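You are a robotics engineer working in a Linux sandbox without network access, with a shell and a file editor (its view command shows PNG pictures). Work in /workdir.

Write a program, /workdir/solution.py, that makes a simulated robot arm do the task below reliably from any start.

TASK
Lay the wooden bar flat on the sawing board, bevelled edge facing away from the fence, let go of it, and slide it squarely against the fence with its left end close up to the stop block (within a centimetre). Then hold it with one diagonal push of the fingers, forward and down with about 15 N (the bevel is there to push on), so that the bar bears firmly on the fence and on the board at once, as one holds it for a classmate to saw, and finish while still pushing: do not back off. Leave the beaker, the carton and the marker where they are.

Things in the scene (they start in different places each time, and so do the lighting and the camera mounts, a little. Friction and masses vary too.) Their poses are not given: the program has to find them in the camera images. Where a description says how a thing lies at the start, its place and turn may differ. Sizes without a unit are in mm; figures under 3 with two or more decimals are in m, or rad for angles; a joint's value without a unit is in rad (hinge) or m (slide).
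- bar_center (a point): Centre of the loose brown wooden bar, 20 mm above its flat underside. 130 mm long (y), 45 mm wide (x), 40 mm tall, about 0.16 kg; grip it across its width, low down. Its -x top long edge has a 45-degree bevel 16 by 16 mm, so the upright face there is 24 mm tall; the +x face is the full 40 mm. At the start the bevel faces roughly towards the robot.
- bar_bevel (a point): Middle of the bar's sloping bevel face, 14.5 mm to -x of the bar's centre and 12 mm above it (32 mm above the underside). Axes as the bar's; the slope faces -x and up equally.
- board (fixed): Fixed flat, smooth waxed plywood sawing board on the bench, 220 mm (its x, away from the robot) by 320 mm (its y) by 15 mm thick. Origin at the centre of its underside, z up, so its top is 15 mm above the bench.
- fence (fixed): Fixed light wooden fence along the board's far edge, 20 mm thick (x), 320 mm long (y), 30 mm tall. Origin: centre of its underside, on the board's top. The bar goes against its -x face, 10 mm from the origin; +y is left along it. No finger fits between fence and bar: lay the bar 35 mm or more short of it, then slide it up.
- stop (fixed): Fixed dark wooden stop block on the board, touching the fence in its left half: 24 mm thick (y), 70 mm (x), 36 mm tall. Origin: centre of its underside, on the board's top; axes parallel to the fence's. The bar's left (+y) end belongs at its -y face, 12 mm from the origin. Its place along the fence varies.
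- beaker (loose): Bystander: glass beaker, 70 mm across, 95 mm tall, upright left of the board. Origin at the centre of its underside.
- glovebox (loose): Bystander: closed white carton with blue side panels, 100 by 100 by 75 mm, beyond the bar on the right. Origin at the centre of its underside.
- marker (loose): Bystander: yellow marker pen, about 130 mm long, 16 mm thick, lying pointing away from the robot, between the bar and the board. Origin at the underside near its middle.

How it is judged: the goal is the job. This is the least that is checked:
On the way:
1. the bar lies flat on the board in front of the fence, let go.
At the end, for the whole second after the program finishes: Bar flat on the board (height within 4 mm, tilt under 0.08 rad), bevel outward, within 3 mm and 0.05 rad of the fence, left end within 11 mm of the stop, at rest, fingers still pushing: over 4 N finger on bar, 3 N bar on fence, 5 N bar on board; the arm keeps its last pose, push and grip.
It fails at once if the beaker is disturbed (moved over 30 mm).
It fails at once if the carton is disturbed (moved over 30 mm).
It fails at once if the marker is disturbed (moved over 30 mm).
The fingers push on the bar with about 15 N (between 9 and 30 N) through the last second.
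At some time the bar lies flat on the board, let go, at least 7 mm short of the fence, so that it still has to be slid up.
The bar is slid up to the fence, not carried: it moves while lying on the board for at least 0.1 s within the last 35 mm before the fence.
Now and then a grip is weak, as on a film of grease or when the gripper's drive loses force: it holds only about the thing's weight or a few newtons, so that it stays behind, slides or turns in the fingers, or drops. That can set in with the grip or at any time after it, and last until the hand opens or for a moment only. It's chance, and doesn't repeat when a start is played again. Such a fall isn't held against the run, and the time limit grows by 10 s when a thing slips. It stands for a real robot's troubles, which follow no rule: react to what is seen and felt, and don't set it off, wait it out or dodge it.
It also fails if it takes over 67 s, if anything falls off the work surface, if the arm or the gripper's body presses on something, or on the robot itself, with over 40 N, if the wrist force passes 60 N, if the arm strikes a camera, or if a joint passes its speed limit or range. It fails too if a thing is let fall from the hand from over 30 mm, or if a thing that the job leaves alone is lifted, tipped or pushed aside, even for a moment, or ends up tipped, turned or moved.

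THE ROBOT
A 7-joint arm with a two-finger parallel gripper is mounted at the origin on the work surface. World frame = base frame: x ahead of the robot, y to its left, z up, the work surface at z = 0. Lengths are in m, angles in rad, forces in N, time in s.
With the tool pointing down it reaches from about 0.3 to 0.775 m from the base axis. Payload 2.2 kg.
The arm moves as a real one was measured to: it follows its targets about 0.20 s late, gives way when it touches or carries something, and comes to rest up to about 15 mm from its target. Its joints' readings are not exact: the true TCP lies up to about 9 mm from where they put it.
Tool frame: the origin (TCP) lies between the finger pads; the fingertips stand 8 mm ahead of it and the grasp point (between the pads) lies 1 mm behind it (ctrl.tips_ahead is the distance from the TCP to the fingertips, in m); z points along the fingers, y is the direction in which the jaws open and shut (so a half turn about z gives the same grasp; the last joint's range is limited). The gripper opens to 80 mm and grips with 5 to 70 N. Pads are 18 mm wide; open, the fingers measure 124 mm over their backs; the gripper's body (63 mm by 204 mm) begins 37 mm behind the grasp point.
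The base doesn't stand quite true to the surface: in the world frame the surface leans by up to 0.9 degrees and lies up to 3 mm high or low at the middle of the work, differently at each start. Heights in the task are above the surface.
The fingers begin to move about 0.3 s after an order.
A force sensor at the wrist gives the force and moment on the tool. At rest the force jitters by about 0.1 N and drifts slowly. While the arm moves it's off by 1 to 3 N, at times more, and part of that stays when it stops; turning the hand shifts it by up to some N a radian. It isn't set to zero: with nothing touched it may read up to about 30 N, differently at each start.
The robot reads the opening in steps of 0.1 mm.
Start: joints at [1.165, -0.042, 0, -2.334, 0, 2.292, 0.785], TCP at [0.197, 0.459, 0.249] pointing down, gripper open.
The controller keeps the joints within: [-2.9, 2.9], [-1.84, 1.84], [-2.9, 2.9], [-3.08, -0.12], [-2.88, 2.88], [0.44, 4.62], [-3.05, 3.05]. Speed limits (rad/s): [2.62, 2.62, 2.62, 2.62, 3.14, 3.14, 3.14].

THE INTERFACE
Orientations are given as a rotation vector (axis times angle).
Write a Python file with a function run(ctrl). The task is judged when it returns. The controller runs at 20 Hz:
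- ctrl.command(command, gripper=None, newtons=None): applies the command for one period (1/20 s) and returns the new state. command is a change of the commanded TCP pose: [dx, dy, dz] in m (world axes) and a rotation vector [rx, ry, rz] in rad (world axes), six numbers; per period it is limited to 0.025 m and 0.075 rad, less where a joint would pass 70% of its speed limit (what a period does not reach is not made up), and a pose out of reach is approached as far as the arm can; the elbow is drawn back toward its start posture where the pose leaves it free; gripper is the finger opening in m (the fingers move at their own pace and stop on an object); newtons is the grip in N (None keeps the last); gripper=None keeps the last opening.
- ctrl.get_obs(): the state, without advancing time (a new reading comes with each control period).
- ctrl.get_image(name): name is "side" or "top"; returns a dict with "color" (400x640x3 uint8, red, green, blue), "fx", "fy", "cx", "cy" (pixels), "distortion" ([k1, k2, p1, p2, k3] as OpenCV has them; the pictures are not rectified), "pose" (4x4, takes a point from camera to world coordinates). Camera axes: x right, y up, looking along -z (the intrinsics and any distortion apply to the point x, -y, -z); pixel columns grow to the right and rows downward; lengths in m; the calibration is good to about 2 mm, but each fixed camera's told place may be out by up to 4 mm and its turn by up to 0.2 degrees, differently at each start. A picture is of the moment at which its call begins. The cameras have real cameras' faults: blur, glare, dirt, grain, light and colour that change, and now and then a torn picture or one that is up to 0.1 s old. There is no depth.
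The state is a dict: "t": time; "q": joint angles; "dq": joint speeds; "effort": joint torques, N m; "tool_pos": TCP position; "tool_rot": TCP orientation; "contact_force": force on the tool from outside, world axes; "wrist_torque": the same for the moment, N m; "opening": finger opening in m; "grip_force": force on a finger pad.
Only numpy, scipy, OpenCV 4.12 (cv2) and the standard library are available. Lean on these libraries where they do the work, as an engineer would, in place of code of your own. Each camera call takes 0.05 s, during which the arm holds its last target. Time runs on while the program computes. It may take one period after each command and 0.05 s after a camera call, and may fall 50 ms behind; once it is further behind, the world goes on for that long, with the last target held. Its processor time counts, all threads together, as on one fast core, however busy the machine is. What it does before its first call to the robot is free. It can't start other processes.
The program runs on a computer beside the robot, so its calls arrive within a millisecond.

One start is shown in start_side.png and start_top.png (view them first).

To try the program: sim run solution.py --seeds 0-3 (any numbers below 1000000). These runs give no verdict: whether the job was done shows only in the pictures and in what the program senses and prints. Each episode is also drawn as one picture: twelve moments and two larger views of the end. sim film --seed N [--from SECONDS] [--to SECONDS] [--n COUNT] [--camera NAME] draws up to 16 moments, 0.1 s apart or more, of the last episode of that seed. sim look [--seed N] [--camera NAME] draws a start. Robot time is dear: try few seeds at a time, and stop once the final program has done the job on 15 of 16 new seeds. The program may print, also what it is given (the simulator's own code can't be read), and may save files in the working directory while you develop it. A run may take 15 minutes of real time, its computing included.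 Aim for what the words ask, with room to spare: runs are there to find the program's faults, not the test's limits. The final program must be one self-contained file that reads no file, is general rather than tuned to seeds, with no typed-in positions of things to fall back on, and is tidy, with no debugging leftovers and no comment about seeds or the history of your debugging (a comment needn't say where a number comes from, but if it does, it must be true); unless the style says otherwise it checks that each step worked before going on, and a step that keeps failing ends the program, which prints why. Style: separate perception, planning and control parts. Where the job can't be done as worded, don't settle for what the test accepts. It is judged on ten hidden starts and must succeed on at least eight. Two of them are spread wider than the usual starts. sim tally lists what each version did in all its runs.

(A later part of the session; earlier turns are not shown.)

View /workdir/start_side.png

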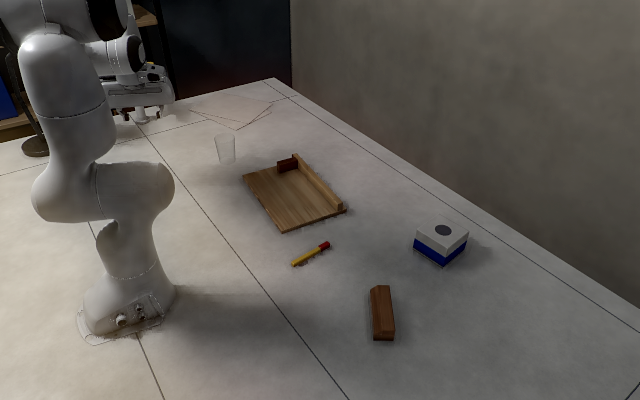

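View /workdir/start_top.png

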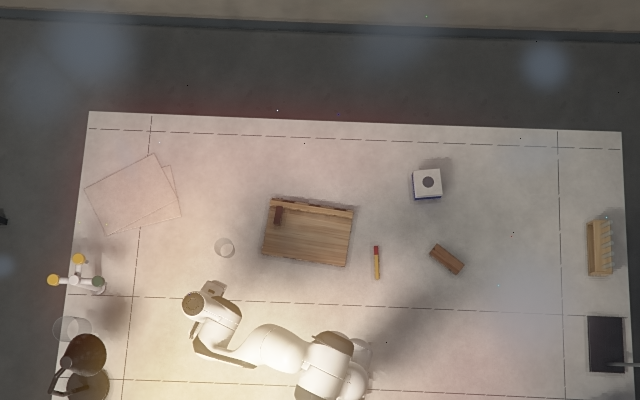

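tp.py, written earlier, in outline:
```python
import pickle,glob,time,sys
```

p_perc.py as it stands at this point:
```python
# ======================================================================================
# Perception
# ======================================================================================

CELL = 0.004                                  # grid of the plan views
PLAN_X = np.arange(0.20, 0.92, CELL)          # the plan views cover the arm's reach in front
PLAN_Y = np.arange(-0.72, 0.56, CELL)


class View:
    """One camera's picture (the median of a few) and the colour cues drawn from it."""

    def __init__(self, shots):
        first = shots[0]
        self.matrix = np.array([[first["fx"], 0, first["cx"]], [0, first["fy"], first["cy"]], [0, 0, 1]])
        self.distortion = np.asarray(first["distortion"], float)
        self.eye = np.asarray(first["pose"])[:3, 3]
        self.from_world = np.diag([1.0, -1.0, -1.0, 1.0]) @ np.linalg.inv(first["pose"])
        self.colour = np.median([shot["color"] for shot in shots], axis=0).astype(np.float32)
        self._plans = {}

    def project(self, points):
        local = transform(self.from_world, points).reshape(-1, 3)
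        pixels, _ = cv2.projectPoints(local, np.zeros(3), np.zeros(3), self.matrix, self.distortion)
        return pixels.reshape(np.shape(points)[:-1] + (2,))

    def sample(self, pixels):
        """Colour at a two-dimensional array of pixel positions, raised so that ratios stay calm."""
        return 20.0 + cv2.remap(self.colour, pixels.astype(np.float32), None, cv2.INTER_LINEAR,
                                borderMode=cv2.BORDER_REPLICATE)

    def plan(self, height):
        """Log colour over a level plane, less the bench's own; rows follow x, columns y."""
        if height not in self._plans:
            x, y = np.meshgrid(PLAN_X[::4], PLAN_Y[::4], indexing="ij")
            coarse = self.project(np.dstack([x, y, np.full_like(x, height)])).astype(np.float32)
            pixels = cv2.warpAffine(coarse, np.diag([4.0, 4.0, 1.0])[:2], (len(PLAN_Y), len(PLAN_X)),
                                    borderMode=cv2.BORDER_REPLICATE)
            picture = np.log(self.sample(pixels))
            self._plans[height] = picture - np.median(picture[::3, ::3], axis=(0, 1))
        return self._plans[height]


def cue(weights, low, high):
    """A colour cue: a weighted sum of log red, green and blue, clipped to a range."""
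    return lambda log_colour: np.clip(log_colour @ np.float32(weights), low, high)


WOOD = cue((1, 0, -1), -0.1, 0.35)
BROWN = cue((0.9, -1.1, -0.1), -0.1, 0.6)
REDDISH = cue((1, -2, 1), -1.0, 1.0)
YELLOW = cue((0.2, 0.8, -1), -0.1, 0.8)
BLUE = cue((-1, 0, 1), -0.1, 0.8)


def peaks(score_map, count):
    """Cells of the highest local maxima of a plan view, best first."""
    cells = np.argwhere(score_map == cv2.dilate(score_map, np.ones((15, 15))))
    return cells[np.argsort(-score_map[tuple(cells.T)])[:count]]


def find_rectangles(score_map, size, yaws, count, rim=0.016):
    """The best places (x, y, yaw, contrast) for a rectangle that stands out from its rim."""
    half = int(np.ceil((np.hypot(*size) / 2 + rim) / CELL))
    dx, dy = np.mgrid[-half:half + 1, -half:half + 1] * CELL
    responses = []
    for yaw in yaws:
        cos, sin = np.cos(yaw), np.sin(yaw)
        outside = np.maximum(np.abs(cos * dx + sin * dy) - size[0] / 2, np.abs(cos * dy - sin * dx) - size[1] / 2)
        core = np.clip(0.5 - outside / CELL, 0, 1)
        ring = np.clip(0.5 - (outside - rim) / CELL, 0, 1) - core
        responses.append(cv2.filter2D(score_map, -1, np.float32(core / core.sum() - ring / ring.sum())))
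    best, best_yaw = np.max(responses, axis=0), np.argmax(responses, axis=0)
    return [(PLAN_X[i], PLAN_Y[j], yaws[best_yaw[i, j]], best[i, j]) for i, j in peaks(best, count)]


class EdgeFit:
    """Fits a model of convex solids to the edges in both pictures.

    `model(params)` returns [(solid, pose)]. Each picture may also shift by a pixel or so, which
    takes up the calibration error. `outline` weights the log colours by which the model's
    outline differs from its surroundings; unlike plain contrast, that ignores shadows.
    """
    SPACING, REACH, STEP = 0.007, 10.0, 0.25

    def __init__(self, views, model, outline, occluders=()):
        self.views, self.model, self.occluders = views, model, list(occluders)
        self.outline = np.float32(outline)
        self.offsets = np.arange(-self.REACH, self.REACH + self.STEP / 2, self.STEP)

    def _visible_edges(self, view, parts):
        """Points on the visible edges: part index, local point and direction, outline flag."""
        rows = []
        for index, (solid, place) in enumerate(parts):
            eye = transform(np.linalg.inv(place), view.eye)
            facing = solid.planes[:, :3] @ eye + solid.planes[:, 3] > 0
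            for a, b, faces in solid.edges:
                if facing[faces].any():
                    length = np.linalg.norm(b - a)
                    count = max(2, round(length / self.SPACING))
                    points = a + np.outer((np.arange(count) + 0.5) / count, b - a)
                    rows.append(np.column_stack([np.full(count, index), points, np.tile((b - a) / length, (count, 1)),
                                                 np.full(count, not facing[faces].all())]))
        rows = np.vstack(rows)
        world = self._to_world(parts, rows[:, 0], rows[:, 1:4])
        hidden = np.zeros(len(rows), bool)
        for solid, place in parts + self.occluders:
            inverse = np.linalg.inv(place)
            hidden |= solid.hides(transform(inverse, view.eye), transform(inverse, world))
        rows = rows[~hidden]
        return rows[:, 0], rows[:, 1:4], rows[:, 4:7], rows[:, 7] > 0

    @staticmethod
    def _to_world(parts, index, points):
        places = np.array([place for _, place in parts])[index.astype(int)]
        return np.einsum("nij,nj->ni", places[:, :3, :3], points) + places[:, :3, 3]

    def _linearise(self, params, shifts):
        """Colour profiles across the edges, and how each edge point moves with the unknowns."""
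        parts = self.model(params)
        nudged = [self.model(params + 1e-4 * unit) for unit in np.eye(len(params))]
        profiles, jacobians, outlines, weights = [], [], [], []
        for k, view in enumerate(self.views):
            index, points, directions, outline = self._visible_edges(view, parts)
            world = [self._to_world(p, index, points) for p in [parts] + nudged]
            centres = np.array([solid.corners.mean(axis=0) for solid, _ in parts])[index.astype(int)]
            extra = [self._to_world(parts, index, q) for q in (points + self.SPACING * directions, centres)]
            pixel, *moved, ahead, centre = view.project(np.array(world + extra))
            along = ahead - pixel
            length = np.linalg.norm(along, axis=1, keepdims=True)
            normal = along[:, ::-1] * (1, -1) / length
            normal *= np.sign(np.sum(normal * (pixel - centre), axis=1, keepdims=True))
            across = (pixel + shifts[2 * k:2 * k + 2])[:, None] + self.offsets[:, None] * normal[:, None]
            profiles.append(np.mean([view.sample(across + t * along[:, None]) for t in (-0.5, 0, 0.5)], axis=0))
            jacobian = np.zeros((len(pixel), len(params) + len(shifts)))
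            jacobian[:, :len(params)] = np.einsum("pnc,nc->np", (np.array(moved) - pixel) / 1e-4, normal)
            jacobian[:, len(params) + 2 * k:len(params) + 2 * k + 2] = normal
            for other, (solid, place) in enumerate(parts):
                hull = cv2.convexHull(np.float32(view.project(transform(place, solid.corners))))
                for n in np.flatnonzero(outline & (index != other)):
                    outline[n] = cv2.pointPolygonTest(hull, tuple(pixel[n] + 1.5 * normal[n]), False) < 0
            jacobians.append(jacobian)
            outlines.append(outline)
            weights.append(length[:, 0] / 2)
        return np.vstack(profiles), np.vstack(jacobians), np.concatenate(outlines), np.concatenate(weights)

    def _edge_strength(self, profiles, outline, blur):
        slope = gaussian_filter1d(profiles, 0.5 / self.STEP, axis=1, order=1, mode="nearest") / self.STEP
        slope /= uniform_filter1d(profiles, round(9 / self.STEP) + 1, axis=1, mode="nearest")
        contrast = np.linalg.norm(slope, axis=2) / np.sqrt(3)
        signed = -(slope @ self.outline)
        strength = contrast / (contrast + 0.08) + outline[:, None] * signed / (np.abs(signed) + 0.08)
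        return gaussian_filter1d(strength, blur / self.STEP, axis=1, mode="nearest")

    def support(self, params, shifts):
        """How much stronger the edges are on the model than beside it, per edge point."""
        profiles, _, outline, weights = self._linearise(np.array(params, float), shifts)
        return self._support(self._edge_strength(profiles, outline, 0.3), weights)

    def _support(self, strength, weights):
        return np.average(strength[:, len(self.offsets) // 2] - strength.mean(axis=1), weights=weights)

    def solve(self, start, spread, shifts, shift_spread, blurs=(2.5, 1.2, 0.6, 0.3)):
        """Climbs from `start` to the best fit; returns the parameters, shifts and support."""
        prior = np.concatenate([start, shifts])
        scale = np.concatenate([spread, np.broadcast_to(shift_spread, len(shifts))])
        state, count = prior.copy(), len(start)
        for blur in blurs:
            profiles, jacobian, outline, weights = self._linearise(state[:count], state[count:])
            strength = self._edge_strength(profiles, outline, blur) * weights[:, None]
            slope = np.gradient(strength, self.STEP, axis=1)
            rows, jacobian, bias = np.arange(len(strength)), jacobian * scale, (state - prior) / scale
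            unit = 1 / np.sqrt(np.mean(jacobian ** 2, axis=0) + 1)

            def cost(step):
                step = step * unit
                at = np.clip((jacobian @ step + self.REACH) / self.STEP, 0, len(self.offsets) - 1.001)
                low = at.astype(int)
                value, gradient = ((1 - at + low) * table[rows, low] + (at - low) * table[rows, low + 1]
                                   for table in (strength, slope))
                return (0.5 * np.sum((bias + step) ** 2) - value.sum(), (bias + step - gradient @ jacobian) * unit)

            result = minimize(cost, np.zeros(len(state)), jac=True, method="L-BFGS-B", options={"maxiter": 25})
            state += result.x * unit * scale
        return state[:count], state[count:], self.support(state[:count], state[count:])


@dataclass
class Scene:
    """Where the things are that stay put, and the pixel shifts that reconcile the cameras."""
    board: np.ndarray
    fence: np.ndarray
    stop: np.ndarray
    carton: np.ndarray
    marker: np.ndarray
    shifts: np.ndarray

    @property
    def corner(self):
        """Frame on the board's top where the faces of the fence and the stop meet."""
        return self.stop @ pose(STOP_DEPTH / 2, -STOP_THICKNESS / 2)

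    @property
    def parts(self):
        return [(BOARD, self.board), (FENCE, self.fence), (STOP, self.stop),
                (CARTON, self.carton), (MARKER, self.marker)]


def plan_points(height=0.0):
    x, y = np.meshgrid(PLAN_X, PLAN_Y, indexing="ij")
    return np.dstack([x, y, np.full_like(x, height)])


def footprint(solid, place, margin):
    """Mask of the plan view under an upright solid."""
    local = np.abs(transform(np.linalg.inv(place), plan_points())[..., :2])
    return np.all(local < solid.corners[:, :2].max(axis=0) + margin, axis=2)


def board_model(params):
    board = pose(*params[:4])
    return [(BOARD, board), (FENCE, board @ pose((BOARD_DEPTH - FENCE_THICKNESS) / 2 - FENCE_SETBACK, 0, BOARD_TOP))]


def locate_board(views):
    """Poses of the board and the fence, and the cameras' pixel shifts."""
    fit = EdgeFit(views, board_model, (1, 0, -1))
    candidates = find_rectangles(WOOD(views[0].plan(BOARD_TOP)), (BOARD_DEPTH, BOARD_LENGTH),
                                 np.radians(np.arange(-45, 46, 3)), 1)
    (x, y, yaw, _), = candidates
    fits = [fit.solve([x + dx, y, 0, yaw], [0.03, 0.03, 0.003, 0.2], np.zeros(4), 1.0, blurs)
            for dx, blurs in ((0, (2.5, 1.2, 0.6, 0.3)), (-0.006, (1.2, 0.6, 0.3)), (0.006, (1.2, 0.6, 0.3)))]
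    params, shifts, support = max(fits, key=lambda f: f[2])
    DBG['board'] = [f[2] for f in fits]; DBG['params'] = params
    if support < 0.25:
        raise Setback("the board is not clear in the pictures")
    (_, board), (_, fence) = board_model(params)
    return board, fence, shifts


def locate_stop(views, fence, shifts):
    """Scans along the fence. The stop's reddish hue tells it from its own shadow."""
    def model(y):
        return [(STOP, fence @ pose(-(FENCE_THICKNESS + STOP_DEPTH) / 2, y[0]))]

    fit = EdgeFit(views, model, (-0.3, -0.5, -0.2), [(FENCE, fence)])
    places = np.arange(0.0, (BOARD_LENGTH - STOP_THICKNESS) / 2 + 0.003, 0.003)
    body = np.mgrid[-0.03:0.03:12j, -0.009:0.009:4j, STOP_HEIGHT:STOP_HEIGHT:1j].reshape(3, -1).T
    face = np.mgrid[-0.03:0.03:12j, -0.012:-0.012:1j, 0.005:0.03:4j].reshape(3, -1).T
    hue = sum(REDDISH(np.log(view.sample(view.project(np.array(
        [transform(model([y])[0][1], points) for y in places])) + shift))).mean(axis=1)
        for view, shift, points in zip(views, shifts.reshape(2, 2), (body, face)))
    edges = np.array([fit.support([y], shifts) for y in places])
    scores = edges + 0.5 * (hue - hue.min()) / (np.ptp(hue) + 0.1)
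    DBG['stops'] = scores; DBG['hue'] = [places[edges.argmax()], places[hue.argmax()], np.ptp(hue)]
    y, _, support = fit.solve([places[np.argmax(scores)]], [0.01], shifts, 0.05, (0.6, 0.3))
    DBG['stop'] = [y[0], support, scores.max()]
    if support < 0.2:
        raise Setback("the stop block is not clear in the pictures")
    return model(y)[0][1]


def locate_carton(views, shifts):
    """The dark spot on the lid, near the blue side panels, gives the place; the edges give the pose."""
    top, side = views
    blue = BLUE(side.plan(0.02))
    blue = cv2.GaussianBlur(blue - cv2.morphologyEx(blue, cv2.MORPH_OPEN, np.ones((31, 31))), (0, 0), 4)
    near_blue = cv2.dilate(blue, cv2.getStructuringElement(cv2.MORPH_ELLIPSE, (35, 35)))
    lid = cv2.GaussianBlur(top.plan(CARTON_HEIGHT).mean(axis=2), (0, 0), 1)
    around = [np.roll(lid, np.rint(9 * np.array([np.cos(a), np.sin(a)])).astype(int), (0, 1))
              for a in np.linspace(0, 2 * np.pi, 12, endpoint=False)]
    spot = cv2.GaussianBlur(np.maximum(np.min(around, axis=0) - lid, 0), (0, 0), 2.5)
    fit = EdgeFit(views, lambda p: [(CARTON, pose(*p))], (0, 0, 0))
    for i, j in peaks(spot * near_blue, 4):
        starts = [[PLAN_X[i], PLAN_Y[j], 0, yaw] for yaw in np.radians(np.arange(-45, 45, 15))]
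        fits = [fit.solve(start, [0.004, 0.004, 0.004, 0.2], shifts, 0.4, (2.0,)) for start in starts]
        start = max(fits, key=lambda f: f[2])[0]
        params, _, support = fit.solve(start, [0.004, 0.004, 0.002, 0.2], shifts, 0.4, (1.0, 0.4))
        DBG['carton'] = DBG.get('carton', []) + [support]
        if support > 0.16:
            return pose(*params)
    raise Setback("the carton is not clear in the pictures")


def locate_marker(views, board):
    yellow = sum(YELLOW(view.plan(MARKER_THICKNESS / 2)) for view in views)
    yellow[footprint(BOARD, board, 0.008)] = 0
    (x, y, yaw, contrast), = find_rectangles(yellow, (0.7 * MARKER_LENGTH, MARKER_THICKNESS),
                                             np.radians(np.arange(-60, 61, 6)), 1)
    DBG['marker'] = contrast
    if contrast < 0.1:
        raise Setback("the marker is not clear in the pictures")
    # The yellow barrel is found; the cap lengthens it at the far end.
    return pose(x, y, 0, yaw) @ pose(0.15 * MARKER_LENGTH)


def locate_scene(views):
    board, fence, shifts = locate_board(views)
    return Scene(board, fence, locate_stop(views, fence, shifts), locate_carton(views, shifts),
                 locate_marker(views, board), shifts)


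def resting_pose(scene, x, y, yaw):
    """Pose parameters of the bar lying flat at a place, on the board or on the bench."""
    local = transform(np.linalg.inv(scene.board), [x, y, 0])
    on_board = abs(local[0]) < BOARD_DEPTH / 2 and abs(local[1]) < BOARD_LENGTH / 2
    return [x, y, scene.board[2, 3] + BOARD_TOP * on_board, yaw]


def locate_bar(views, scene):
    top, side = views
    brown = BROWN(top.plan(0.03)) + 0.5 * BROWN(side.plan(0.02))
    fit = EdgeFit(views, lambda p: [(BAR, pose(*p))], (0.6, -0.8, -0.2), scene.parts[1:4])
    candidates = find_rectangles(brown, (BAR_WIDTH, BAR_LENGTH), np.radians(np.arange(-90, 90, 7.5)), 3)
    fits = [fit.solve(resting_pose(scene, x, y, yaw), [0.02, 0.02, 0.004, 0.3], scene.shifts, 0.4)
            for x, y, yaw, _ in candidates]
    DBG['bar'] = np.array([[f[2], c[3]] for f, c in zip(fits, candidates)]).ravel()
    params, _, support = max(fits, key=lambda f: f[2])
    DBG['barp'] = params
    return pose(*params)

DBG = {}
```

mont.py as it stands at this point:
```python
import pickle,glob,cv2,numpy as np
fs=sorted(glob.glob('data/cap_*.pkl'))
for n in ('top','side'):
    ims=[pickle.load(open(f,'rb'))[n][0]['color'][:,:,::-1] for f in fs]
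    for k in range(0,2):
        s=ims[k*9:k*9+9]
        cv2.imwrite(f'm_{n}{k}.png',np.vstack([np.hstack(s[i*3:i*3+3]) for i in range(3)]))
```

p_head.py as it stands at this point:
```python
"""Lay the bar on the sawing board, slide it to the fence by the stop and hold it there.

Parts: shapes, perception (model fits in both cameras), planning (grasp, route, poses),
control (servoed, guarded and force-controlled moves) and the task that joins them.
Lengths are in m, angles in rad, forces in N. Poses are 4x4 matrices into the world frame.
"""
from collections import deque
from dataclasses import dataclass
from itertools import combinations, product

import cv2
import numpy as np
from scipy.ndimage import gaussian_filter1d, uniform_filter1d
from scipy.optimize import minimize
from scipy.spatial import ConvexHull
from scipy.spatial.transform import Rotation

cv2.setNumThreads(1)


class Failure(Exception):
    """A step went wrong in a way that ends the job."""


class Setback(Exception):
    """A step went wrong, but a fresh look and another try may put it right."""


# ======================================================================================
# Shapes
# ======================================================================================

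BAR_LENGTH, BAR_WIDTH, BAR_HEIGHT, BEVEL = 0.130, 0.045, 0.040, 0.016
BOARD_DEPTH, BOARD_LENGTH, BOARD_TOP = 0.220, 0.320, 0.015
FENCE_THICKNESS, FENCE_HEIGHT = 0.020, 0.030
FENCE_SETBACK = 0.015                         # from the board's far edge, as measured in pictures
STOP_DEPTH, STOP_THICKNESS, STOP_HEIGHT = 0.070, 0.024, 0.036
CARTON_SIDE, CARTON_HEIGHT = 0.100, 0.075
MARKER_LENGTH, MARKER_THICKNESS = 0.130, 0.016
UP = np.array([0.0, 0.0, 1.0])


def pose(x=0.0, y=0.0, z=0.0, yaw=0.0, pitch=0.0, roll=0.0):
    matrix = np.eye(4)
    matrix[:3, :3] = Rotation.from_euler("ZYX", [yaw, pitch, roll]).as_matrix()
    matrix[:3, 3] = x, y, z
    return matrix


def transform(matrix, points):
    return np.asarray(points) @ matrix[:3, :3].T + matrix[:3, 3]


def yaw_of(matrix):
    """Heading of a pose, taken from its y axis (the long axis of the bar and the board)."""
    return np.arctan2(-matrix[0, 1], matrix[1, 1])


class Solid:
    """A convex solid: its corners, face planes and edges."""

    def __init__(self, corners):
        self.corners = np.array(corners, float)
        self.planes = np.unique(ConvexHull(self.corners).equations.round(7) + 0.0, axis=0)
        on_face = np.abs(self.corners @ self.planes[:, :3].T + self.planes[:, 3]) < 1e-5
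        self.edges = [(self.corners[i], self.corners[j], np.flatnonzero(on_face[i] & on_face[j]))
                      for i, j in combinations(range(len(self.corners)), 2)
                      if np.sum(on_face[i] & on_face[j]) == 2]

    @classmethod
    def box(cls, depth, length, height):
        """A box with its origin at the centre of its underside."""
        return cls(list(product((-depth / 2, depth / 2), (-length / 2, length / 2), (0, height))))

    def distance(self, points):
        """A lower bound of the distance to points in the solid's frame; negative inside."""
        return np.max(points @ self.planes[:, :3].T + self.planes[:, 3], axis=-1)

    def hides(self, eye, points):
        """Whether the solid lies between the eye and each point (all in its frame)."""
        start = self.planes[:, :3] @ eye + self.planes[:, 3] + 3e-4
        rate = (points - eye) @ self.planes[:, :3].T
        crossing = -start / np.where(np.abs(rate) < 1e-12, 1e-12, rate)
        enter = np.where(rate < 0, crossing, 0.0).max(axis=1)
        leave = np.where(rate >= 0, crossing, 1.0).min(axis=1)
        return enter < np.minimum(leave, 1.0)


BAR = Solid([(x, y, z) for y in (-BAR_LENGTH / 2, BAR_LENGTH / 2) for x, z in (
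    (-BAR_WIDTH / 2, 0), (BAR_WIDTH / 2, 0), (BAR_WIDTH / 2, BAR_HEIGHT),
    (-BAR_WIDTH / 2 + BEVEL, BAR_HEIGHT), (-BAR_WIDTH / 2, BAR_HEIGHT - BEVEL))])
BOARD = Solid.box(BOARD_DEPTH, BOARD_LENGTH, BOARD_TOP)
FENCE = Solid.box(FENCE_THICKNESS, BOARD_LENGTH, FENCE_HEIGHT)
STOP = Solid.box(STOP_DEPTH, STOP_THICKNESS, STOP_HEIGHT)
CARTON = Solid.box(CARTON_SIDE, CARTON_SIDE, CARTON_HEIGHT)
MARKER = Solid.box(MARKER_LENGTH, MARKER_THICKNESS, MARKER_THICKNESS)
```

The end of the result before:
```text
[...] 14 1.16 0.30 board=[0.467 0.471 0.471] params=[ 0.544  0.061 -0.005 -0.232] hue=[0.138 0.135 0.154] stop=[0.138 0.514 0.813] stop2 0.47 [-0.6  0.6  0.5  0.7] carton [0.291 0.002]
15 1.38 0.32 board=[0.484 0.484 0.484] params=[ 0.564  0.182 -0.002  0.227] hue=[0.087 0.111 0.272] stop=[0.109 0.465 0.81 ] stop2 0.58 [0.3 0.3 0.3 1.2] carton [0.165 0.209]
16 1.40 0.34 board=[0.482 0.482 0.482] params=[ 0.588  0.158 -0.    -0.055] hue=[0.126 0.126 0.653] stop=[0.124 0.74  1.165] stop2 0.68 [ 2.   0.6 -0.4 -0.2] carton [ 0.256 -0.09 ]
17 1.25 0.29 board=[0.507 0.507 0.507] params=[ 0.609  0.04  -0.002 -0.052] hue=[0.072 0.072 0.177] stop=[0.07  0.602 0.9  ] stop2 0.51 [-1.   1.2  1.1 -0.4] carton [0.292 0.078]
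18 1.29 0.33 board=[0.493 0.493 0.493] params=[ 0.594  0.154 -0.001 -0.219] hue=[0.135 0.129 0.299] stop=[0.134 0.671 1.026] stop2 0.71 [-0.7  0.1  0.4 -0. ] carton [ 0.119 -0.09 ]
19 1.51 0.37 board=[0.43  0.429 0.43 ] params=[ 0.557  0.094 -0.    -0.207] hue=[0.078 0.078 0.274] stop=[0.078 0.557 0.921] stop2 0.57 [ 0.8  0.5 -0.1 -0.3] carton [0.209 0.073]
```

```bash
cd /workdir; python3 - <<'E'
import re
s=open('p_perc.py').read()
a=s.index("    candidates = find_rectangles(WOOD"); b=s.index("    if support < 0.25")
s=s[:a]+'''    (x, y, yaw, _), = find_rectangles(WOOD(views[0].plan(BOARD_TOP)), (BOARD_DEPTH, BOARD_LENGTH),
                                      np.radians(np.arange(-45, 46, 3)), 1)
    params, shifts, support = fit.solve([x, y, 0, yaw], [0.03, 0.03, 0.003, 0.2], np.zeros(4), 1.0)
    DBG['board'] = support; DBG['params'] = params
'''+s[b:]
a=s.index("def resting_pose")
s=s[:a]+'''def ground_level(scene, points):
    """Height of the board's top or of the bench under each point."""
    local = np.abs(transform(np.linalg.inv(scene.board), points)[..., :2])
    return scene.board[2, 3] + BOARD_TOP * np.all(local < (BOARD_DEPTH / 2, BOARD_LENGTH / 2), axis=-1)


def resting_pose(scene, x, y, yaw):
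    """Parameters (x, y, z, yaw, pitch, roll) of the bar at rest, tilted if it lies on the board's edge."""
    along = np.linspace(-BAR_LENGTH / 2, BAR_LENGTH / 2, 27)
    ground = ground_level(scene, transform(pose(x, y, 0, yaw), np.outer(along, (0, 1, 0))))
    slopes = np.array(sorted(np.linspace(-0.24, 0.24, 25), key=abs))
    heights = np.max(ground - np.outer(slopes, along), axis=1)
    best = np.argmin(heights.round(5))
    return [x, y, heights[best], yaw, 0.0, np.arctan(slopes[best])]


def bar_fit(views, scene, turn=np.eye(4)):
    return EdgeFit(views, lambda p: [(BAR, pose(*p) @ turn)], (0.6, -0.8, -0.2), scene.parts[1:4])


def locate_bar(views, scene, expected=None):
    """Pose of the bar, taken to lie on its underside with the bevel on the robot's side."""
    top, side = views
    brown = BROWN(top.plan(0.03)) + 0.5 * BROWN(side.plan(0.02))
    brown[footprint(STOP, scene.stop, 0.004)] = np.median(brown[footprint(BOARD, scene.board, 0)])
    places = [found[:3] for found in find_rectangles(brown, (BAR_WIDTH, BAR_LENGTH),
                                                     np.radians(np.arange(-90, 90, 7.5)), 3)]
    if expected is not None:
        places.append((*expected[:2, 3], yaw_of(expected)))
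    fit = bar_fit(views, scene)
    spread = [0.02, 0.02, 0.003, 0.3, 0.002, 0.02]
    fits = [fit.solve(resting_pose(scene, *place), spread, scene.shifts, 0.3, (2.5, 1.2, 0.5)) for place in places]
    DBG['bar'] = [f[2] for f in fits]
    best = pose(*max(fits, key=lambda f: f[2])[0])
    starts = [best @ pose(x, y) for x, y in ((0, 0), (0.008, 0), (-0.008, 0), (0, 0.012), (0, -0.012))]
    fits = [fit.solve(resting_pose(scene, *start[:2, 3], yaw_of(start)), spread, scene.shifts, 0.3, (1.0, 0.5, 0.3))
            for start in starts]
    params, _, support = max(fits, key=lambda f: f[2])
    DBG['bar2'] = [f[2] for f in fits]; DBG['barp'] = params
    if support < 0.3:
        raise Setback("the bar is not clear in the pictures")
    return pose(*params)


def take_views(ctrl, count=3):
    shots = [[ctrl.get_image(name) for name in ("top", "side")] for _ in range(count)]
    return [View(series) for series in zip(*shots)]


DBG = {}
'''
open('p_perc.py','w').write(s)
E
cat > p_plan.py <<'E'
# ======================================================================================
# Planning
# ======================================================================================

TIPS_AHEAD = 0.008
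BODY_ABOVE_TIPS, BODY_LENGTH, BODY_WIDTH = 0.046, 0.204, 0.063
FINGER_WIDTH, FINGER_THICKNESS = 0.020, 0.022
FULL_OPENING, RELEASE_OPENING, PUSH_OPENING = 0.080, 0.070, 0.060
GRIP_HEIGHT = 0.005          # fingertips above the bar's underside
CARRY_HEIGHT = 0.038         # the bar's underside above the bench
LAY_GAP = 0.045              # between the bar and the fence when the bar is laid down
STOP_GAP = 0.003             # wanted between the bar and the stop
PUSH_HEIGHT = BAR_HEIGHT - BEVEL / 2
MARGIN = 0.018               # kept from the bystanders, for the errors of the cameras and the arm


def hand_pose(tips):
    """TCP pose, fingers down, for a frame at the fingertips with z up; the jaws open along its y."""
    return tips @ pose(z=TIPS_AHEAD, roll=np.pi)


def outline(depth, length, spacing=0.012):
    """Points round a level rectangle."""
    xs, ys = (np.linspace(-size / 2, size / 2, int(size / spacing) + 2) for size in (depth, length))
    return np.array([(x, y, 0) for x in xs for y in ys if x in xs[[0, -1]] or y in ys[[0, -1]]])


BAR_OUTLINE = outline(BAR_WIDTH, BAR_LENGTH)
BODY_OUTLINE = outline(BODY_WIDTH, BODY_LENGTH)


def gap(solid, place, points):
    """Least level distance from an upright solid to each set of points; negative if they overlap."""
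    beyond = np.abs(transform(np.linalg.inv(place), points)[..., :2]) - solid.corners[:, :2].max(axis=0)
    return np.min(np.linalg.norm(np.maximum(beyond, 0), axis=-1) + np.minimum(beyond.max(axis=-1), 0), axis=-1)


def across(bar, offset=0.0):
    """Fingertip frame with the jaws across the bar, at its underside and `offset` along it."""
    return bar @ pose(y=offset, yaw=np.pi / 2)


def grasp_room(scene, bar, offset, opening):
    """What is left of the margins round the open hand at a grasp; negative if too tight."""
    tips = across(bar, offset)
    fingers = transform(tips, outline(FINGER_WIDTH, opening + 2 * FINGER_THICKNESS))
    room = [gap(CARTON, scene.carton, transform(tips, BODY_OUTLINE)) - MARGIN,
            gap(MARKER, scene.marker, fingers) - MARGIN,
            gap(FENCE, scene.fence, fingers), gap(STOP, scene.stop, fingers) - 0.006]
    if ground_level(scene, bar[:3, 3]) < scene.board[2, 3] + BOARD_TOP / 2 and abs(bar[2, 1]) < 0.05:
        room.append(gap(BOARD, scene.board, fingers) - 0.008)
    return min(room)


def plan_grasp(scene, bar):
    """The most central grasp (offset along the bar, opening) with room for the hand, or None."""
    for opening, offset in product((FULL_OPENING, RELEASE_OPENING), sorted(np.arange(-6, 7) * 0.005, key=abs)):
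        if grasp_room(scene, bar, offset, opening) >= 0:
            return offset, opening
    return None


def plan_drag(scene, bar):
    """The shortest level shift that gives the hand room at the bar without nearing anything else."""
    obstacles = scene.parts[1:] if ground_level(scene, bar[:3, 3]) > scene.board[2, 3] + 0.005 else scene.parts
    points = transform(bar, BAR_OUTLINE)
    least = [min(gap(solid, place, points) - 0.002, MARGIN) for solid, place in obstacles]
    for distance, turn in product(np.arange(0.02, 0.13, 0.01), sorted(np.radians(np.arange(-165, 181, 15)), key=abs)):
        shift = (bar @ pose(yaw=turn))[:3, 0] * (-distance, -distance, 0)
        swept = (points + np.linspace(0, 1, 6)[:, None, None] * shift).reshape(-1, 3)
        if (grasp_room(scene, pose(*shift) @ bar, 0.0, FULL_OPENING) > 0.006
                and all(gap(*part, swept) >= limit for part, limit in zip(obstacles, least))):
            return shift
    raise Failure("there is no room to grip the bar, nor to draw it clear")


def lay_pose(scene, stop_gap):
    """Pose of the bar on the board, parallel to the fence and short of it."""
    return scene.corner @ pose(-LAY_GAP - BAR_WIDTH / 2, -stop_gap - BAR_LENGTH / 2)


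def plan_route(scene, start, goal):
    """Level route (x, y, yaw) of the carried bar: round what is tall, and if it can, round the marker."""
    s = np.linspace(0, 1, 31)
    a, b = start[:2, 3], goal[:2, 3]
    yaws = yaw_of(start) + s * wrap(yaw_of(goal) - yaw_of(start))
    points = np.array([transform(pose(yaw=yaw), BAR_OUTLINE[::2]) for yaw in yaws])
    sideways = np.array([b[1] - a[1], a[0] - b[0]])
    bends = np.array(list(product(np.linspace(-0.75, 0.75, 11), repeat=2)))
    bulge = bends @ np.array([3 * s * (1 - s) ** 2, 3 * s ** 2 * (1 - s)])
    routes = a + s[:, None] * (b - a) + bulge[..., None] * sideways
    swept = points + np.pad(routes, ((0, 0), (0, 0), (0, 1)))[:, :, None]
    cost = np.linalg.norm(np.diff(routes, axis=1), axis=2).sum(axis=1)
    for solid, place, wanted, weight in ((CARTON, scene.carton, 0.04, 3000), (FENCE, scene.fence, 0.035, 1000),
                                         (STOP, scene.stop, 0.02, 1000), (MARKER, scene.marker, 0.03, 100)):
        cost += weight * np.sum(np.maximum(wanted - gap(solid, place, swept), 0) ** 2, axis=1)
    radius = np.linalg.norm(routes, axis=2)
    cost += 1000 * np.sum((radius - np.clip(radius, 0.34, 0.74)) ** 2, axis=1)
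    return np.column_stack([routes[np.argmin(cost)], yaws])


def wrap(angle):
    return (angle + np.pi) % (2 * np.pi) - np.pi


def seat_errors(scene, bar):
    """The bar's gap to the fence, its gap to the stop, its turn from square and its tilt."""
    local = np.linalg.inv(scene.corner) @ bar
    return (-local[0, 3] - BAR_WIDTH / 2, -local[1, 3] - BAR_LENGTH / 2, yaw_of(local),
            np.arccos(min(local[2, 2], 1.0)))


def ready_to_slide(scene, bar):
    fence_gap, stop_gap, turn, tilt = seat_errors(scene, bar)
    return 0.015 < fence_gap < 0.065 and -0.03 < stop_gap < 0.0065 and abs(turn) < 0.1 and tilt < 0.08


def lookout_pose(tcp):
    """A pose to the left of the present one, from which the arm hides nothing under it."""
    bearing = min(np.arctan2(tcp[1, 3], tcp[0, 3]) + 0.6, 1.2)
    return hand_pose(pose(0.43 * np.cos(bearing), 0.43 * np.sin(bearing), 0.19, bearing + 0.3))


E
cat > p_ctrl.py <<'E'
# ======================================================================================
# Control
# ======================================================================================

PERIOD = 0.05
GRIP_FORCE, HOLD_FORCE = 45.0, 15.0


def difference(a, b):
    """The move from pose b to pose a: shift and rotation vector, in world axes."""
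    return np.r_[a[:3, 3] - b[:3, 3], Rotation.from_matrix(a[:3, :3] @ b[:3, :3].T).as_rotvec()]


def displaced(matrix, move):
    result = matrix.copy()
    result[:3, 3] += move[:3]
    result[:3, :3] = Rotation.from_rotvec(move[3:]).as_matrix() @ matrix[:3, :3]
    return result


def limited(vector, size):
    return vector * min(1.0, size / max(np.linalg.norm(vector), 1e-12))


class Arm:
    """Moves the TCP. A slowly learnt trim on the command makes up for friction and sag."""
    LAG_PERIODS = 4
    BUMP_FORCE = 22.0

    def __init__(self, ctrl):
        self.ctrl = ctrl
        self.forces = deque(maxlen=4)
        self.speed = np.zeros(3)
        self._read(ctrl.get_obs())
        self.goal, self.sent = self.tcp.copy(), self.tcp.copy()
        self.past_goals = deque([self.goal], maxlen=self.LAG_PERIODS)
        self.trim = np.zeros(6)
        self.opening, self.holding = FULL_OPENING, False

    def _read(self, obs):
        self.obs = obs
        self.tcp = displaced(np.eye(4), np.r_[obs["tool_pos"], obs["tool_rot"]])
        self.forces.append(np.array(obs["contact_force"]))

    def _send(self, move):
        move = np.r_[limited(move[:3], 0.0245), limited(move[3:], 0.073)]
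        before = self.tcp[:3, 3]
        self._read(self.ctrl.command(move, gripper=self.opening, newtons=GRIP_FORCE))
        self.sent = displaced(self.sent, move)
        self.speed = (self.tcp[:3, 3] - before) / PERIOD
        if self.holding and not self.has_bar():
            self.holding = False
            raise Setback("the bar slipped in the fingers")

    def _step(self, goal, free=np.zeros(3)):
        """One period towards a goal; the trim does not act along the unit vector `free`."""
        error = difference(self.past_goals[0], self.tcp)
        error[:3] -= free * (error[:3] @ free)
        self.trim += np.r_[limited(0.2 * error[:3], 0.001), limited(0.12 * error[3:], 0.002)]
        self.trim = np.r_[limited(self.trim[:3], 0.025), limited(self.trim[3:], 0.06)]
        self.goal = goal
        self.past_goals.append(goal)
        self._send(difference(displaced(goal, self.trim), self.sent))

    def force_level(self):
        return np.mean(self.forces, axis=0)

    def has_bar(self):
        return abs(self.obs["opening"] - BAR_WIDTH) < 0.004

    def relax(self, direction=None):
        """Takes the present place as the goal (along one direction, or all), which eases a contact."""
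        keep = np.zeros((3, 3)) if direction is None else np.eye(3) - np.outer(direction, direction)
        self.goal = self.goal.copy()
        self.goal[:3, 3] = self.tcp[:3, 3] + keep @ (self.goal[:3, 3] - self.tcp[:3, 3])
        self.trim[:3] = keep @ self.trim[:3]
        self.past_goals.extend([self.goal] * self.LAG_PERIODS)

    def settle(self, tolerance=0.0015, timeout=1.5):
        for _ in range(round(timeout / PERIOD)):
            self._step(self.goal)
            error = difference(self.goal, self.tcp)
            if (np.linalg.norm(error[:3]) < tolerance and np.linalg.norm(error[3:]) < 8 * tolerance
                    and np.linalg.norm(self.speed) < 6 * tolerance):
                return
        if np.linalg.norm(error[:3]) > 0.012 + tolerance:
            raise Setback("the arm did not reach its goal")

    def follow(self, path, speed, bump=BUMP_FORCE):
        """Follows path(s), s from 0 to 1, starting and ending gently; stops if it bumps into something."""
        knots = [path(s) for s in np.linspace(0, 1, 9)]
        moves = np.array([difference(b, a) for a, b in zip(knots, knots[1:])])
        length, turn = (8 * np.linalg.norm(part, axis=1).max() for part in (moves[:, :3], moves[:, 3:]))
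        duration = max(1.5 * length / speed, 1.5 * turn / 1.3, np.sqrt(6 * length / 1.0), 2 * PERIOD)
        level = self.force_level()
        for t in np.linspace(0, 1, int(duration / PERIOD) + 2)[1:]:
            self._step(path(t * t * (3 - 2 * t)))
            if np.linalg.norm(self.forces[-1] - level) > bump:
                self.relax()
                raise Setback("the hand bumped into something")

    def move(self, target, speed=0.2):
        start, move = self.goal, difference(target, self.goal)
        self.follow(lambda s: displaced(start, s * move), speed)

    def shift(self, vector, speed=0.2):
        self.move(pose(*vector) @ self.goal, speed)

    def travel(self, target):
        """Swings round the base to a pose, in an arch that clears everything on the bench."""
        start = self.goal
        (r0, b0), (r1, b1) = ((np.hypot(*p[:2, 3]), np.arctan2(p[1, 3], p[0, 3])) for p in (start, target))
        turn = wrap(np.arctan2(*target[1::-1, 0]) - b1 - 0.8) - wrap(np.arctan2(*start[1::-1, 0]) - b0 - 0.8) + b1 - b0
        tilt = difference(target, pose(yaw=turn) @ start)[3:]
        arch = min(0.2, max(start[2, 3], target[2, 3]) + abs(b1 - b0))

        def path(s):
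            result = displaced(pose(yaw=s * turn) @ start, np.r_[0, 0, 0, s * tilt])
            radius, bearing = r0 + s * (r1 - r0), b0 + s * (b1 - b0)
            height = (1 - s) ** 3 * start[2, 3] + 3 * s * (1 - s) * arch + s ** 3 * target[2, 3]
            result[:3, 3] = radius * np.cos(bearing), radius * np.sin(bearing), height
            return result
        self.follow(path, 0.48)

    def touch(self, direction, expected, beyond=0.025, force=4.0, top_speed=0.08):
        """Advances until it feels a contact and stalls. Returns the distance gone, or None if it feels none."""
        level, start = self.force_level(), self.tcp[:3, 3]
        gone = 0.0
        for _ in range(round((expected + beyond + 0.04) / 0.02 / PERIOD)):
            speed = np.clip(2.0 * (expected - gone - 0.012), 0.025, top_speed)
            self._step(pose(*direction * speed * PERIOD) @ self.goal, direction)
            gone = (self.tcp[:3, 3] - start) @ direction
            felt = (level - self.forces[-1]) @ direction
            if felt > force + 7 or (felt > force and self.speed @ direction < 0.008):
                self.relax(direction)
                return gone
            if gone > expected + beyond or np.linalg.norm(level - self.forces[-1]) > self.BUMP_FORCE:
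                break
        self.relax(direction)
        return None

    def set_fingers(self, opening):
        """Opens or shuts the fingers and waits until they stand still."""
        self.opening, self.holding = opening, False
        seen = deque(maxlen=3)
        for period in range(40):
            self._step(self.goal)
            seen.append(self.obs["opening"])
            if abs(seen[-1] - opening) < 0.002 or (period > 9 and np.ptp(seen) < 0.0003):
                return

    def drag(self, shift, force=5.0):
        """Moves along a level shift while it presses down."""
        level = self.unloaded
        steps = int(np.linalg.norm(shift) / 0.04 / PERIOD) + 1
        for k in range(-4, steps + 6):
            excess = (self.forces[-1] - level) @ UP - force
            self._step(pose(*(shift / steps * (0 <= k < steps) + UP * np.clip(2e-4 * excess, -0.001, 0.001))) @ self.goal, UP)
        self.relax(UP)

    def press(self, push, level, timeout=7.0):
        """Builds up a push (a force vector in an upright plane) until it stays put without more help."""
        forward = push * (1, 1, 0) / np.linalg.norm(push[:2])
        steady = 0
        for _ in range(round(timeout / PERIOD)):
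            applied = level - np.mean(list(self.forces)[-2:], axis=0)
            lack = push - applied
            lack = forward * (lack @ forward) + UP * (lack @ UP)
            steady = steady + 1 if np.linalg.norm(lack) < (1.5 if steady else 0.8) else 0
            if steady > 0.8 / PERIOD:
                return applied
            self._send(np.r_[limited(2.2e-4 * lack, 0.0015) * (not steady), 0, 0, 0])
            if np.linalg.norm(self.tcp[:3, 3] - self.goal[:3, 3]) > 0.012:
                break
        else:
            if np.linalg.norm(lack) < 3.5:
                return applied
        self.relax()
        raise Setback("the push on the bevel did not hold steady")


E
cat > p_task.py <<'E'
# ======================================================================================
# The task
# ======================================================================================

MAX_SETBACKS = 4
HOVER = 0.030                # above the bar's top before a descent


def report(arm, text):
    print(f"{arm.ctrl.get_obs()['t']:5.1f} s  {text}")


def describe_seat(scene, bar):
    fence_gap, stop_gap, turn, _ = seat_errors(scene, bar)
    return f"{1e3 * fence_gap:.1f} mm from the fence, {1e3 * stop_gap:.1f} mm from the stop, {turn:+.3f} rad from square"


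def draw_clear(arm, scene, bar):
    """Draws the bar, by the fingertips on its top, to where there is room to grip it."""
    shift = plan_drag(scene, bar)
    report(arm, f"no room to grip: drawing the bar {1e3 * np.linalg.norm(shift):.0f} mm clear")
    arm.opening = PUSH_OPENING
    arm.travel(hand_pose(bar @ pose(BEVEL / 2, 0, BAR_HEIGHT + HOVER + 0.015)))
    arm.settle()
    arm.unloaded = arm.force_level()
    if arm.touch(-UP, HOVER + 0.015, beyond=0.015) is None:
        raise Setback("the fingers missed the top of the bar")
    arm.drag(shift)
    return pose(*shift) @ bar


def pick_up(arm, scene, bar, offset, opening):
    """Feels for the ground beside the bar, grips it low down and lifts it."""
    drop = BAR_HEIGHT + HOVER
    arm.opening = opening
    arm.travel(hand_pose(across(bar, offset) @ pose(z=drop)))
    arm.settle(0.002)
    down = -bar[:3, 2]
    gone = arm.touch(down, drop)
    if gone is None or gone < drop - 0.02:
        raise Setback("the fingers did not get down beside the bar")
    report(arm, f"ground felt {1e3 * (drop - gone):+.1f} mm from where it was seen")
    arm.shift(-down * GRIP_HEIGHT)
    arm.settle(0.002, 0.6)
    arm.set_fingers(0.0)
    if not arm.has_bar():
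        raise Setback(f"the fingers shut to {1e3 * arm.obs['opening']:.0f} mm, which is not the bar's width")
    arm.holding = True
    on_board = ground_level(scene, transform(bar, BAR_OUTLINE)).min() > scene.board[2, 3] + BOARD_TOP / 2
    lift = CARRY_HEIGHT - BOARD_TOP * on_board
    lifted = hand_pose(across(pose(yaw=yaw_of(bar))))
    lifted[:3, 3] = arm.goal[:3, 3] + UP * lift
    arm.move(lifted, 0.1)
    arm.settle(0.004, 0.6)


def lay_down(arm, scene, bar, offset):
    """Carries the bar to the board, feels for the board and then the stop, and lets go."""
    short = 0.020
    route = plan_route(scene, bar, lay_pose(scene, short))
    height = arm.goal[2, 3] - TIPS_AHEAD
    spline = CubicSpline(np.linspace(0, 1, len(route)), route)

    def path(s):
        x, y, yaw = spline(s)
        return hand_pose(across(pose(x, y, height, yaw), offset))
    arm.follow(path, 0.25, bump=12.0)
    arm.settle(0.003)
    if arm.touch(-UP, CARRY_HEIGHT - BOARD_TOP, beyond=0.035, force=5.0) is None:
        raise Setback("the board was not felt under the bar")
    arm.shift(UP * 0.002)
    arm.settle(0.0015, 0.6)
    left = scene.corner[:3, 1]
    gone = arm.touch(left, short, beyond=0.035)
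    report(arm, "the stop was not felt" if gone is None else f"stop felt after {1e3 * gone:.1f} mm")
    arm.shift(-left * STOP_GAP)
    arm.settle(0.001, 1.0)
    arm.set_fingers(RELEASE_OPENING)


def withdraw(arm):
    """Sets down whatever is still in the fingers, lets go, rises and clears the cameras' view."""
    arm.holding = False
    if arm.opening == 0.0:
        if arm.obs["opening"] > 0.01:
            arm.relax()
            arm.touch(-UP, 0.015, beyond=0.05)
        arm.set_fingers(min(arm.obs["opening"] + 0.025, FULL_OPENING) if arm.obs["opening"] > 0.01 else 0.001)
    arm.shift(UP * max(0.095 - arm.goal[2, 3], 0))
    arm.opening = FULL_OPENING
    arm.travel(lookout_pose(arm.goal))
    arm.settle(0.01, 0.3)


def slide_and_hold(arm, scene, bar):
    """Pushes on the bevel with both fingertips: level up to the fence, then forward and down."""
    stand_off, drop = 0.022, 0.06
    fence_gap = seat_errors(scene, bar)[0]
    forward = scene.corner[:3, 0]
    behind = pose(*bar[:3, 3], yaw_of(scene.corner)) @ pose(-BAR_WIDTH / 2 - stand_off - FINGER_WIDTH / 2, -0.004)
    arm.opening = PUSH_OPENING
    arm.travel(hand_pose(behind @ pose(z=drop)))
    arm.settle(0.003)
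    gone = arm.touch(-UP, drop)
    if gone is None or gone < drop - 0.02:
        raise Setback("the fingertips did not find the board behind the bar")
    arm.shift(UP * PUSH_HEIGHT)
    arm.settle()
    level = arm.force_level()
    expected = stand_off + BEVEL / 2 + fence_gap
    gone = arm.touch(forward, expected, top_speed=0.045)
    if gone is None or gone < expected - 0.02:
        raise Setback("the bar did not slide up to the fence")
    report(arm, f"fence felt {1e3 * (gone - expected):+.1f} mm from where it was seen")
    applied = arm.press(HOLD_FORCE * (forward - UP) / np.sqrt(2), level)
    report(arm, f"holding with {applied @ forward:.1f} N forward and {-applied @ UP:.1f} N down")


def run(ctrl):
    arm = Arm(ctrl)
    scene = expected = None
    setbacks = rounds = 0
    try:
        while True:
            try:
                rounds += 1
                if rounds > 8:
                    raise Failure("the bar keeps ending up in the wrong place")
                if expected is not None:
                    withdraw(arm)
                views = take_views(ctrl, 3 if scene else 5)
                scene = scene or locate_scene(views)
                expected = bar = locate_bar(views, scene, expected)
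                report(arm, "bar seen " + describe_seat(scene, bar))
                if ready_to_slide(scene, bar):
                    slide_and_hold(arm, scene, bar)
                    return
                grasp = plan_grasp(scene, bar)
                if grasp is None:
                    expected = draw_clear(arm, scene, bar)
                    continue
                pick_up(arm, scene, bar, *grasp)
                lay_down(arm, scene, bar, grasp[0])
                expected = lay_pose(scene, STOP_GAP)
            except Setback as setback:
                report(arm, f"setback: {setback}")
                setbacks += 1
                if setbacks > MAX_SETBACKS:
                    raise Failure(f"too many setbacks; the last: {setback}") from None
    except Failure as failure:
        report(arm, f"giving up: {failure}")
E
sed -i 's/^from scipy.ndimage/from scipy.interpolate import CubicSpline\nfrom scipy.ndimage/' p_head.py
cat > p_dev.py <<'E'


import pickle, time
_run = run
_Arm = Arm
LOG = []; PICS = []; BOX = {}
class Arm(_Arm):
    def __init__(self, c):
        super().__init__(c); BOX['arm'] = self
    def _read(self, obs):
        super()._read(obs)
        if hasattr(self, 'trim'): LOG.append(dict(obs, goal=self.goal.copy(), trim=self.trim.copy(), sent=self.sent.copy()))
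_ls = locate_scene
def locate_scene(v):
    BOX['scene'] = _ls(v); return BOX['scene']
_lb = locate_bar
def locate_bar(v, *a, **k):
    try: return _lb(v, *a, **k)
    finally: print('        ', {k: np.round(DBG[k], 3).tolist() for k in DBG if k.startswith('bar')})
class Spy:
    def __init__(s, c): s.c = c; s.tips_ahead = c.tips_ahead
    def command(s, *a, **k): return s.c.command(*a, **k)
    def get_obs(s): return s.c.get_obs()
    def get_image(s, n):
        im = s.c.get_image(n); PICS.append((s.c.get_obs()['t'], n, im)); return im
def run(ctrl):
    c = Spy(ctrl)
    try:
        _run(c)
        arm = BOX['arm']; f = arm.forces[-1].copy()
        for i in range(22): arm._send(np.zeros(6))
        print('drift in hold', (arm.forces[-1] - f).round(1))
        take_views(c)
        if POST:
            arm.relax(); arm.shift(-0.004 * BOX['scene'].corner[:3, 0] + 0.01 * UP); withdraw(arm)
            sc = BOX['scene']; b = locate_bar(take_views(c), sc, sc.corner @ pose(-BAR_WIDTH / 2, -.003 - BAR_LENGTH / 2))
            print('AFTER', describe_seat(sc, b))
    finally:
        name = 'data/run_%d.pkl' % time.time_ns(); print(name)
        pickle.dump((LOG, PICS), open(name, 'wb'))
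POST = True
E
cat > build.sh <<'E'
cat p_head.py p_perc.py p_plan.py p_ctrl.py p_task.py p_dev.py > dev.py
E
sh build.sh
cat > tplan.py <<'E'
from tp import *
exec(open('p_plan.py').read())
for i,f in enumerate(sorted(glob.glob('data/cap_*.pkl'))):
    d=pickle.load(open(f,'rb')); views=[View(d['top']),View(d['side'])]
    sc=locate_scene(views); t=time.process_time(); bar=locate_bar(views,sc); t1=time.process_time()
    g=plan_grasp(sc,bar)
    if g is None: print('drag',plan_drag(sc,bar))
    t2=time.process_time(); r=plan_route(sc,bar,lay_pose(sc,.02)); t3=time.process_time()
    sw=np.array([transform(pose(x,y,0,w),BAR_OUTLINE) for x,y,w in r])
    print(i,'%.2f %.2f %.2f'%(t1-t,t2-t1,t3-t2),g,np.round(DBG['bar2'],2),DBG['barp'],np.array([gap(*p,sw).min() for p in sc.parts[1:]]),np.linalg.norm(np.diff(r[:,:2],axis=0),axis=1).sum().round(2))
E
OMP_NUM_THREADS=1 python3 tplan.py
```

```text
drag [-0.053  0.029 -0.   ]
0 0.53 0.08 0.05 None [0.62 0.62 0.62 0.62 0.62] [ 0.58  -0.312 -0.003 -0.497  0.    -0.004] [0.037 0.02  0.037 0.054] 0.42
1 0.65 0.00 0.04 (np.float64(0.0), 0.08) [0.64 0.64 0.64 0.64 0.64] [ 0.542 -0.232 -0.004  0.379  0.     0.004] [0.045 0.02  0.069 0.025] 0.31
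2 0.59 0.00 0.03 (np.float64(0.0), 0.08) [0.62 0.22 0.62 0.62 0.62] [ 0.403 -0.278 -0.004  0.393 -0.    -0.003] [0.045 0.02  0.081 0.028] 0.4
3 0.61 0.00 0.03 (np.float64(0.0), 0.08) [0.62 0.63 0.63 0.63 0.63] [ 0.5   -0.32   0.002  0.113 -0.    -0.01 ] [0.044 0.02  0.06  0.044] 0.5
4 0.46 0.00 0.03 (np.float64(0.0), 0.08) [0.65 0.65 0.65 0.65 0.65] [ 0.432 -0.31  -0.004 -0.018 -0.    -0.005] [0.045 0.02  0.124 0.04 ] 0.42
drag [-0.039 -0.008 -0.   ]
5 0.52 0.05 0.03 None [0.68 0.68 0.68 0.68 0.68] [ 0.571 -0.237 -0.001  0.193  0.    -0.002] [0.042 0.02  0.054 0.053] 0.37
6 0.52 0.00 0.03 (np.float64(0.0), 0.08) [0.64 0.63 0.63 0.64 0.63] [ 0.432 -0.24  -0.     0.728 -0.     0.008] [0.036 0.02  0.091 0.009] 0.48
7 0.47 0.00 0.03 (np.float64(0.0), 0.08) [0.7 0.7 0.7 0.7 0.7] [ 0.509 -0.361 -0.002 -0.11  -0.    -0.007] [0.032 0.02  0.051 0.031] 0.66
8 0.50 0.00 0.03 (np.float64(0.0), 0.08) [0.63 0.63 0.63 0.63 0.63] [ 0.372 -0.348 -0.003 -0.584 -0.    -0.009] [0.045 0.02  0.196 0.046] 0.53
9 0.42 0.00 0.03 (np.float64(0.0), 0.08) [0.64 0.64 0.64 0.64 0.64] [ 0.515 -0.328 -0.003 -0.054 -0.    -0.006] [0.036 0.02  0.055 0.022] 0.42
10 0.47 0.00 0.03 (np.float64(0.0), 0.08) [0.71 0.72 0.72 0.72 0.72] [ 0.439 -0.349  0.001  0.041 -0.    -0.007] [0.042 0.02  0.11  0.03 ] 0.48
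11 0.66 0.00 0.04 (np.float64(0.0), 0.08) [0.68 0.69 0.7  0.69 0.7 ] [ 0.379 -0.384  0.001 -0.051 -0.    -0.008] [0.036 0.02  0.175 0.016] 0.71
12 0.64 0.00 0.04 (np.float64(0.0), 0.08) [0.68 0.69 0.68 0.68 0.68] [ 0.463 -0.276 -0.003 -0.443  0.    -0.006] [0.045 0.02  0.102 0.044] 0.46
13 0.68 0.00 0.05 (np.float64(0.0), 0.08) [0.65 0.65 0.65 0.65 0.65] [ 0.406 -0.203 -0.001  0.357  0.    -0.004] [0.037 0.02  0.223 0.023] 0.39
14 0.56 0.00 0.04 (np.float64(0.0), 0.08) [0.64 0.64 0.64 0.64 0.64] [ 0.432 -0.286 -0.006  0.083 -0.    -0.001] [0.029 0.02  0.11  0.014] 0.45
15 0.84 0.00 0.08 (np.float64(0.0), 0.08) [0.67 0.67 0.68 0.67 0.68] [ 0.464 -0.352  0.    -0.371 -0.    -0.011] [0.045 0.02  0.107 0.039] 0.56
16 0.68 0.00 0.04 (np.float64(0.0), 0.08) [0.64 0.64 0.64 0.64 0.64] [ 0.416 -0.307  0.003  0.503  0.    -0.002] [0.045 0.02  0.055 0.026] 0.55
17 0.65 0.00 0.03 (np.float64(0.0), 0.08) [0.51 0.51 0.51 0.5  0.51] [ 0.382 -0.211 -0.004 -0.424 -0.    -0.021] [0.045 0.02  0.058 0.014] 0.37
18 0.61 0.01 0.05 (np.float64(0.025), 0.08) [0.59 0.59 0.59 0.59 0.59] [ 0.56  -0.268 -0.003  0.359  0.     0.002] [0.045 0.02  0.049 0.072] 0.47
19 0.56 0.00 0.04 (np.float64(0.005), 0.08) [0.65 0.64 0.65 0.65 0.65] [ 0.507 -0.162 -0.002 -0.583 -0.    -0.014] [0.032 0.02  0.118 0.034] 0.24
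```

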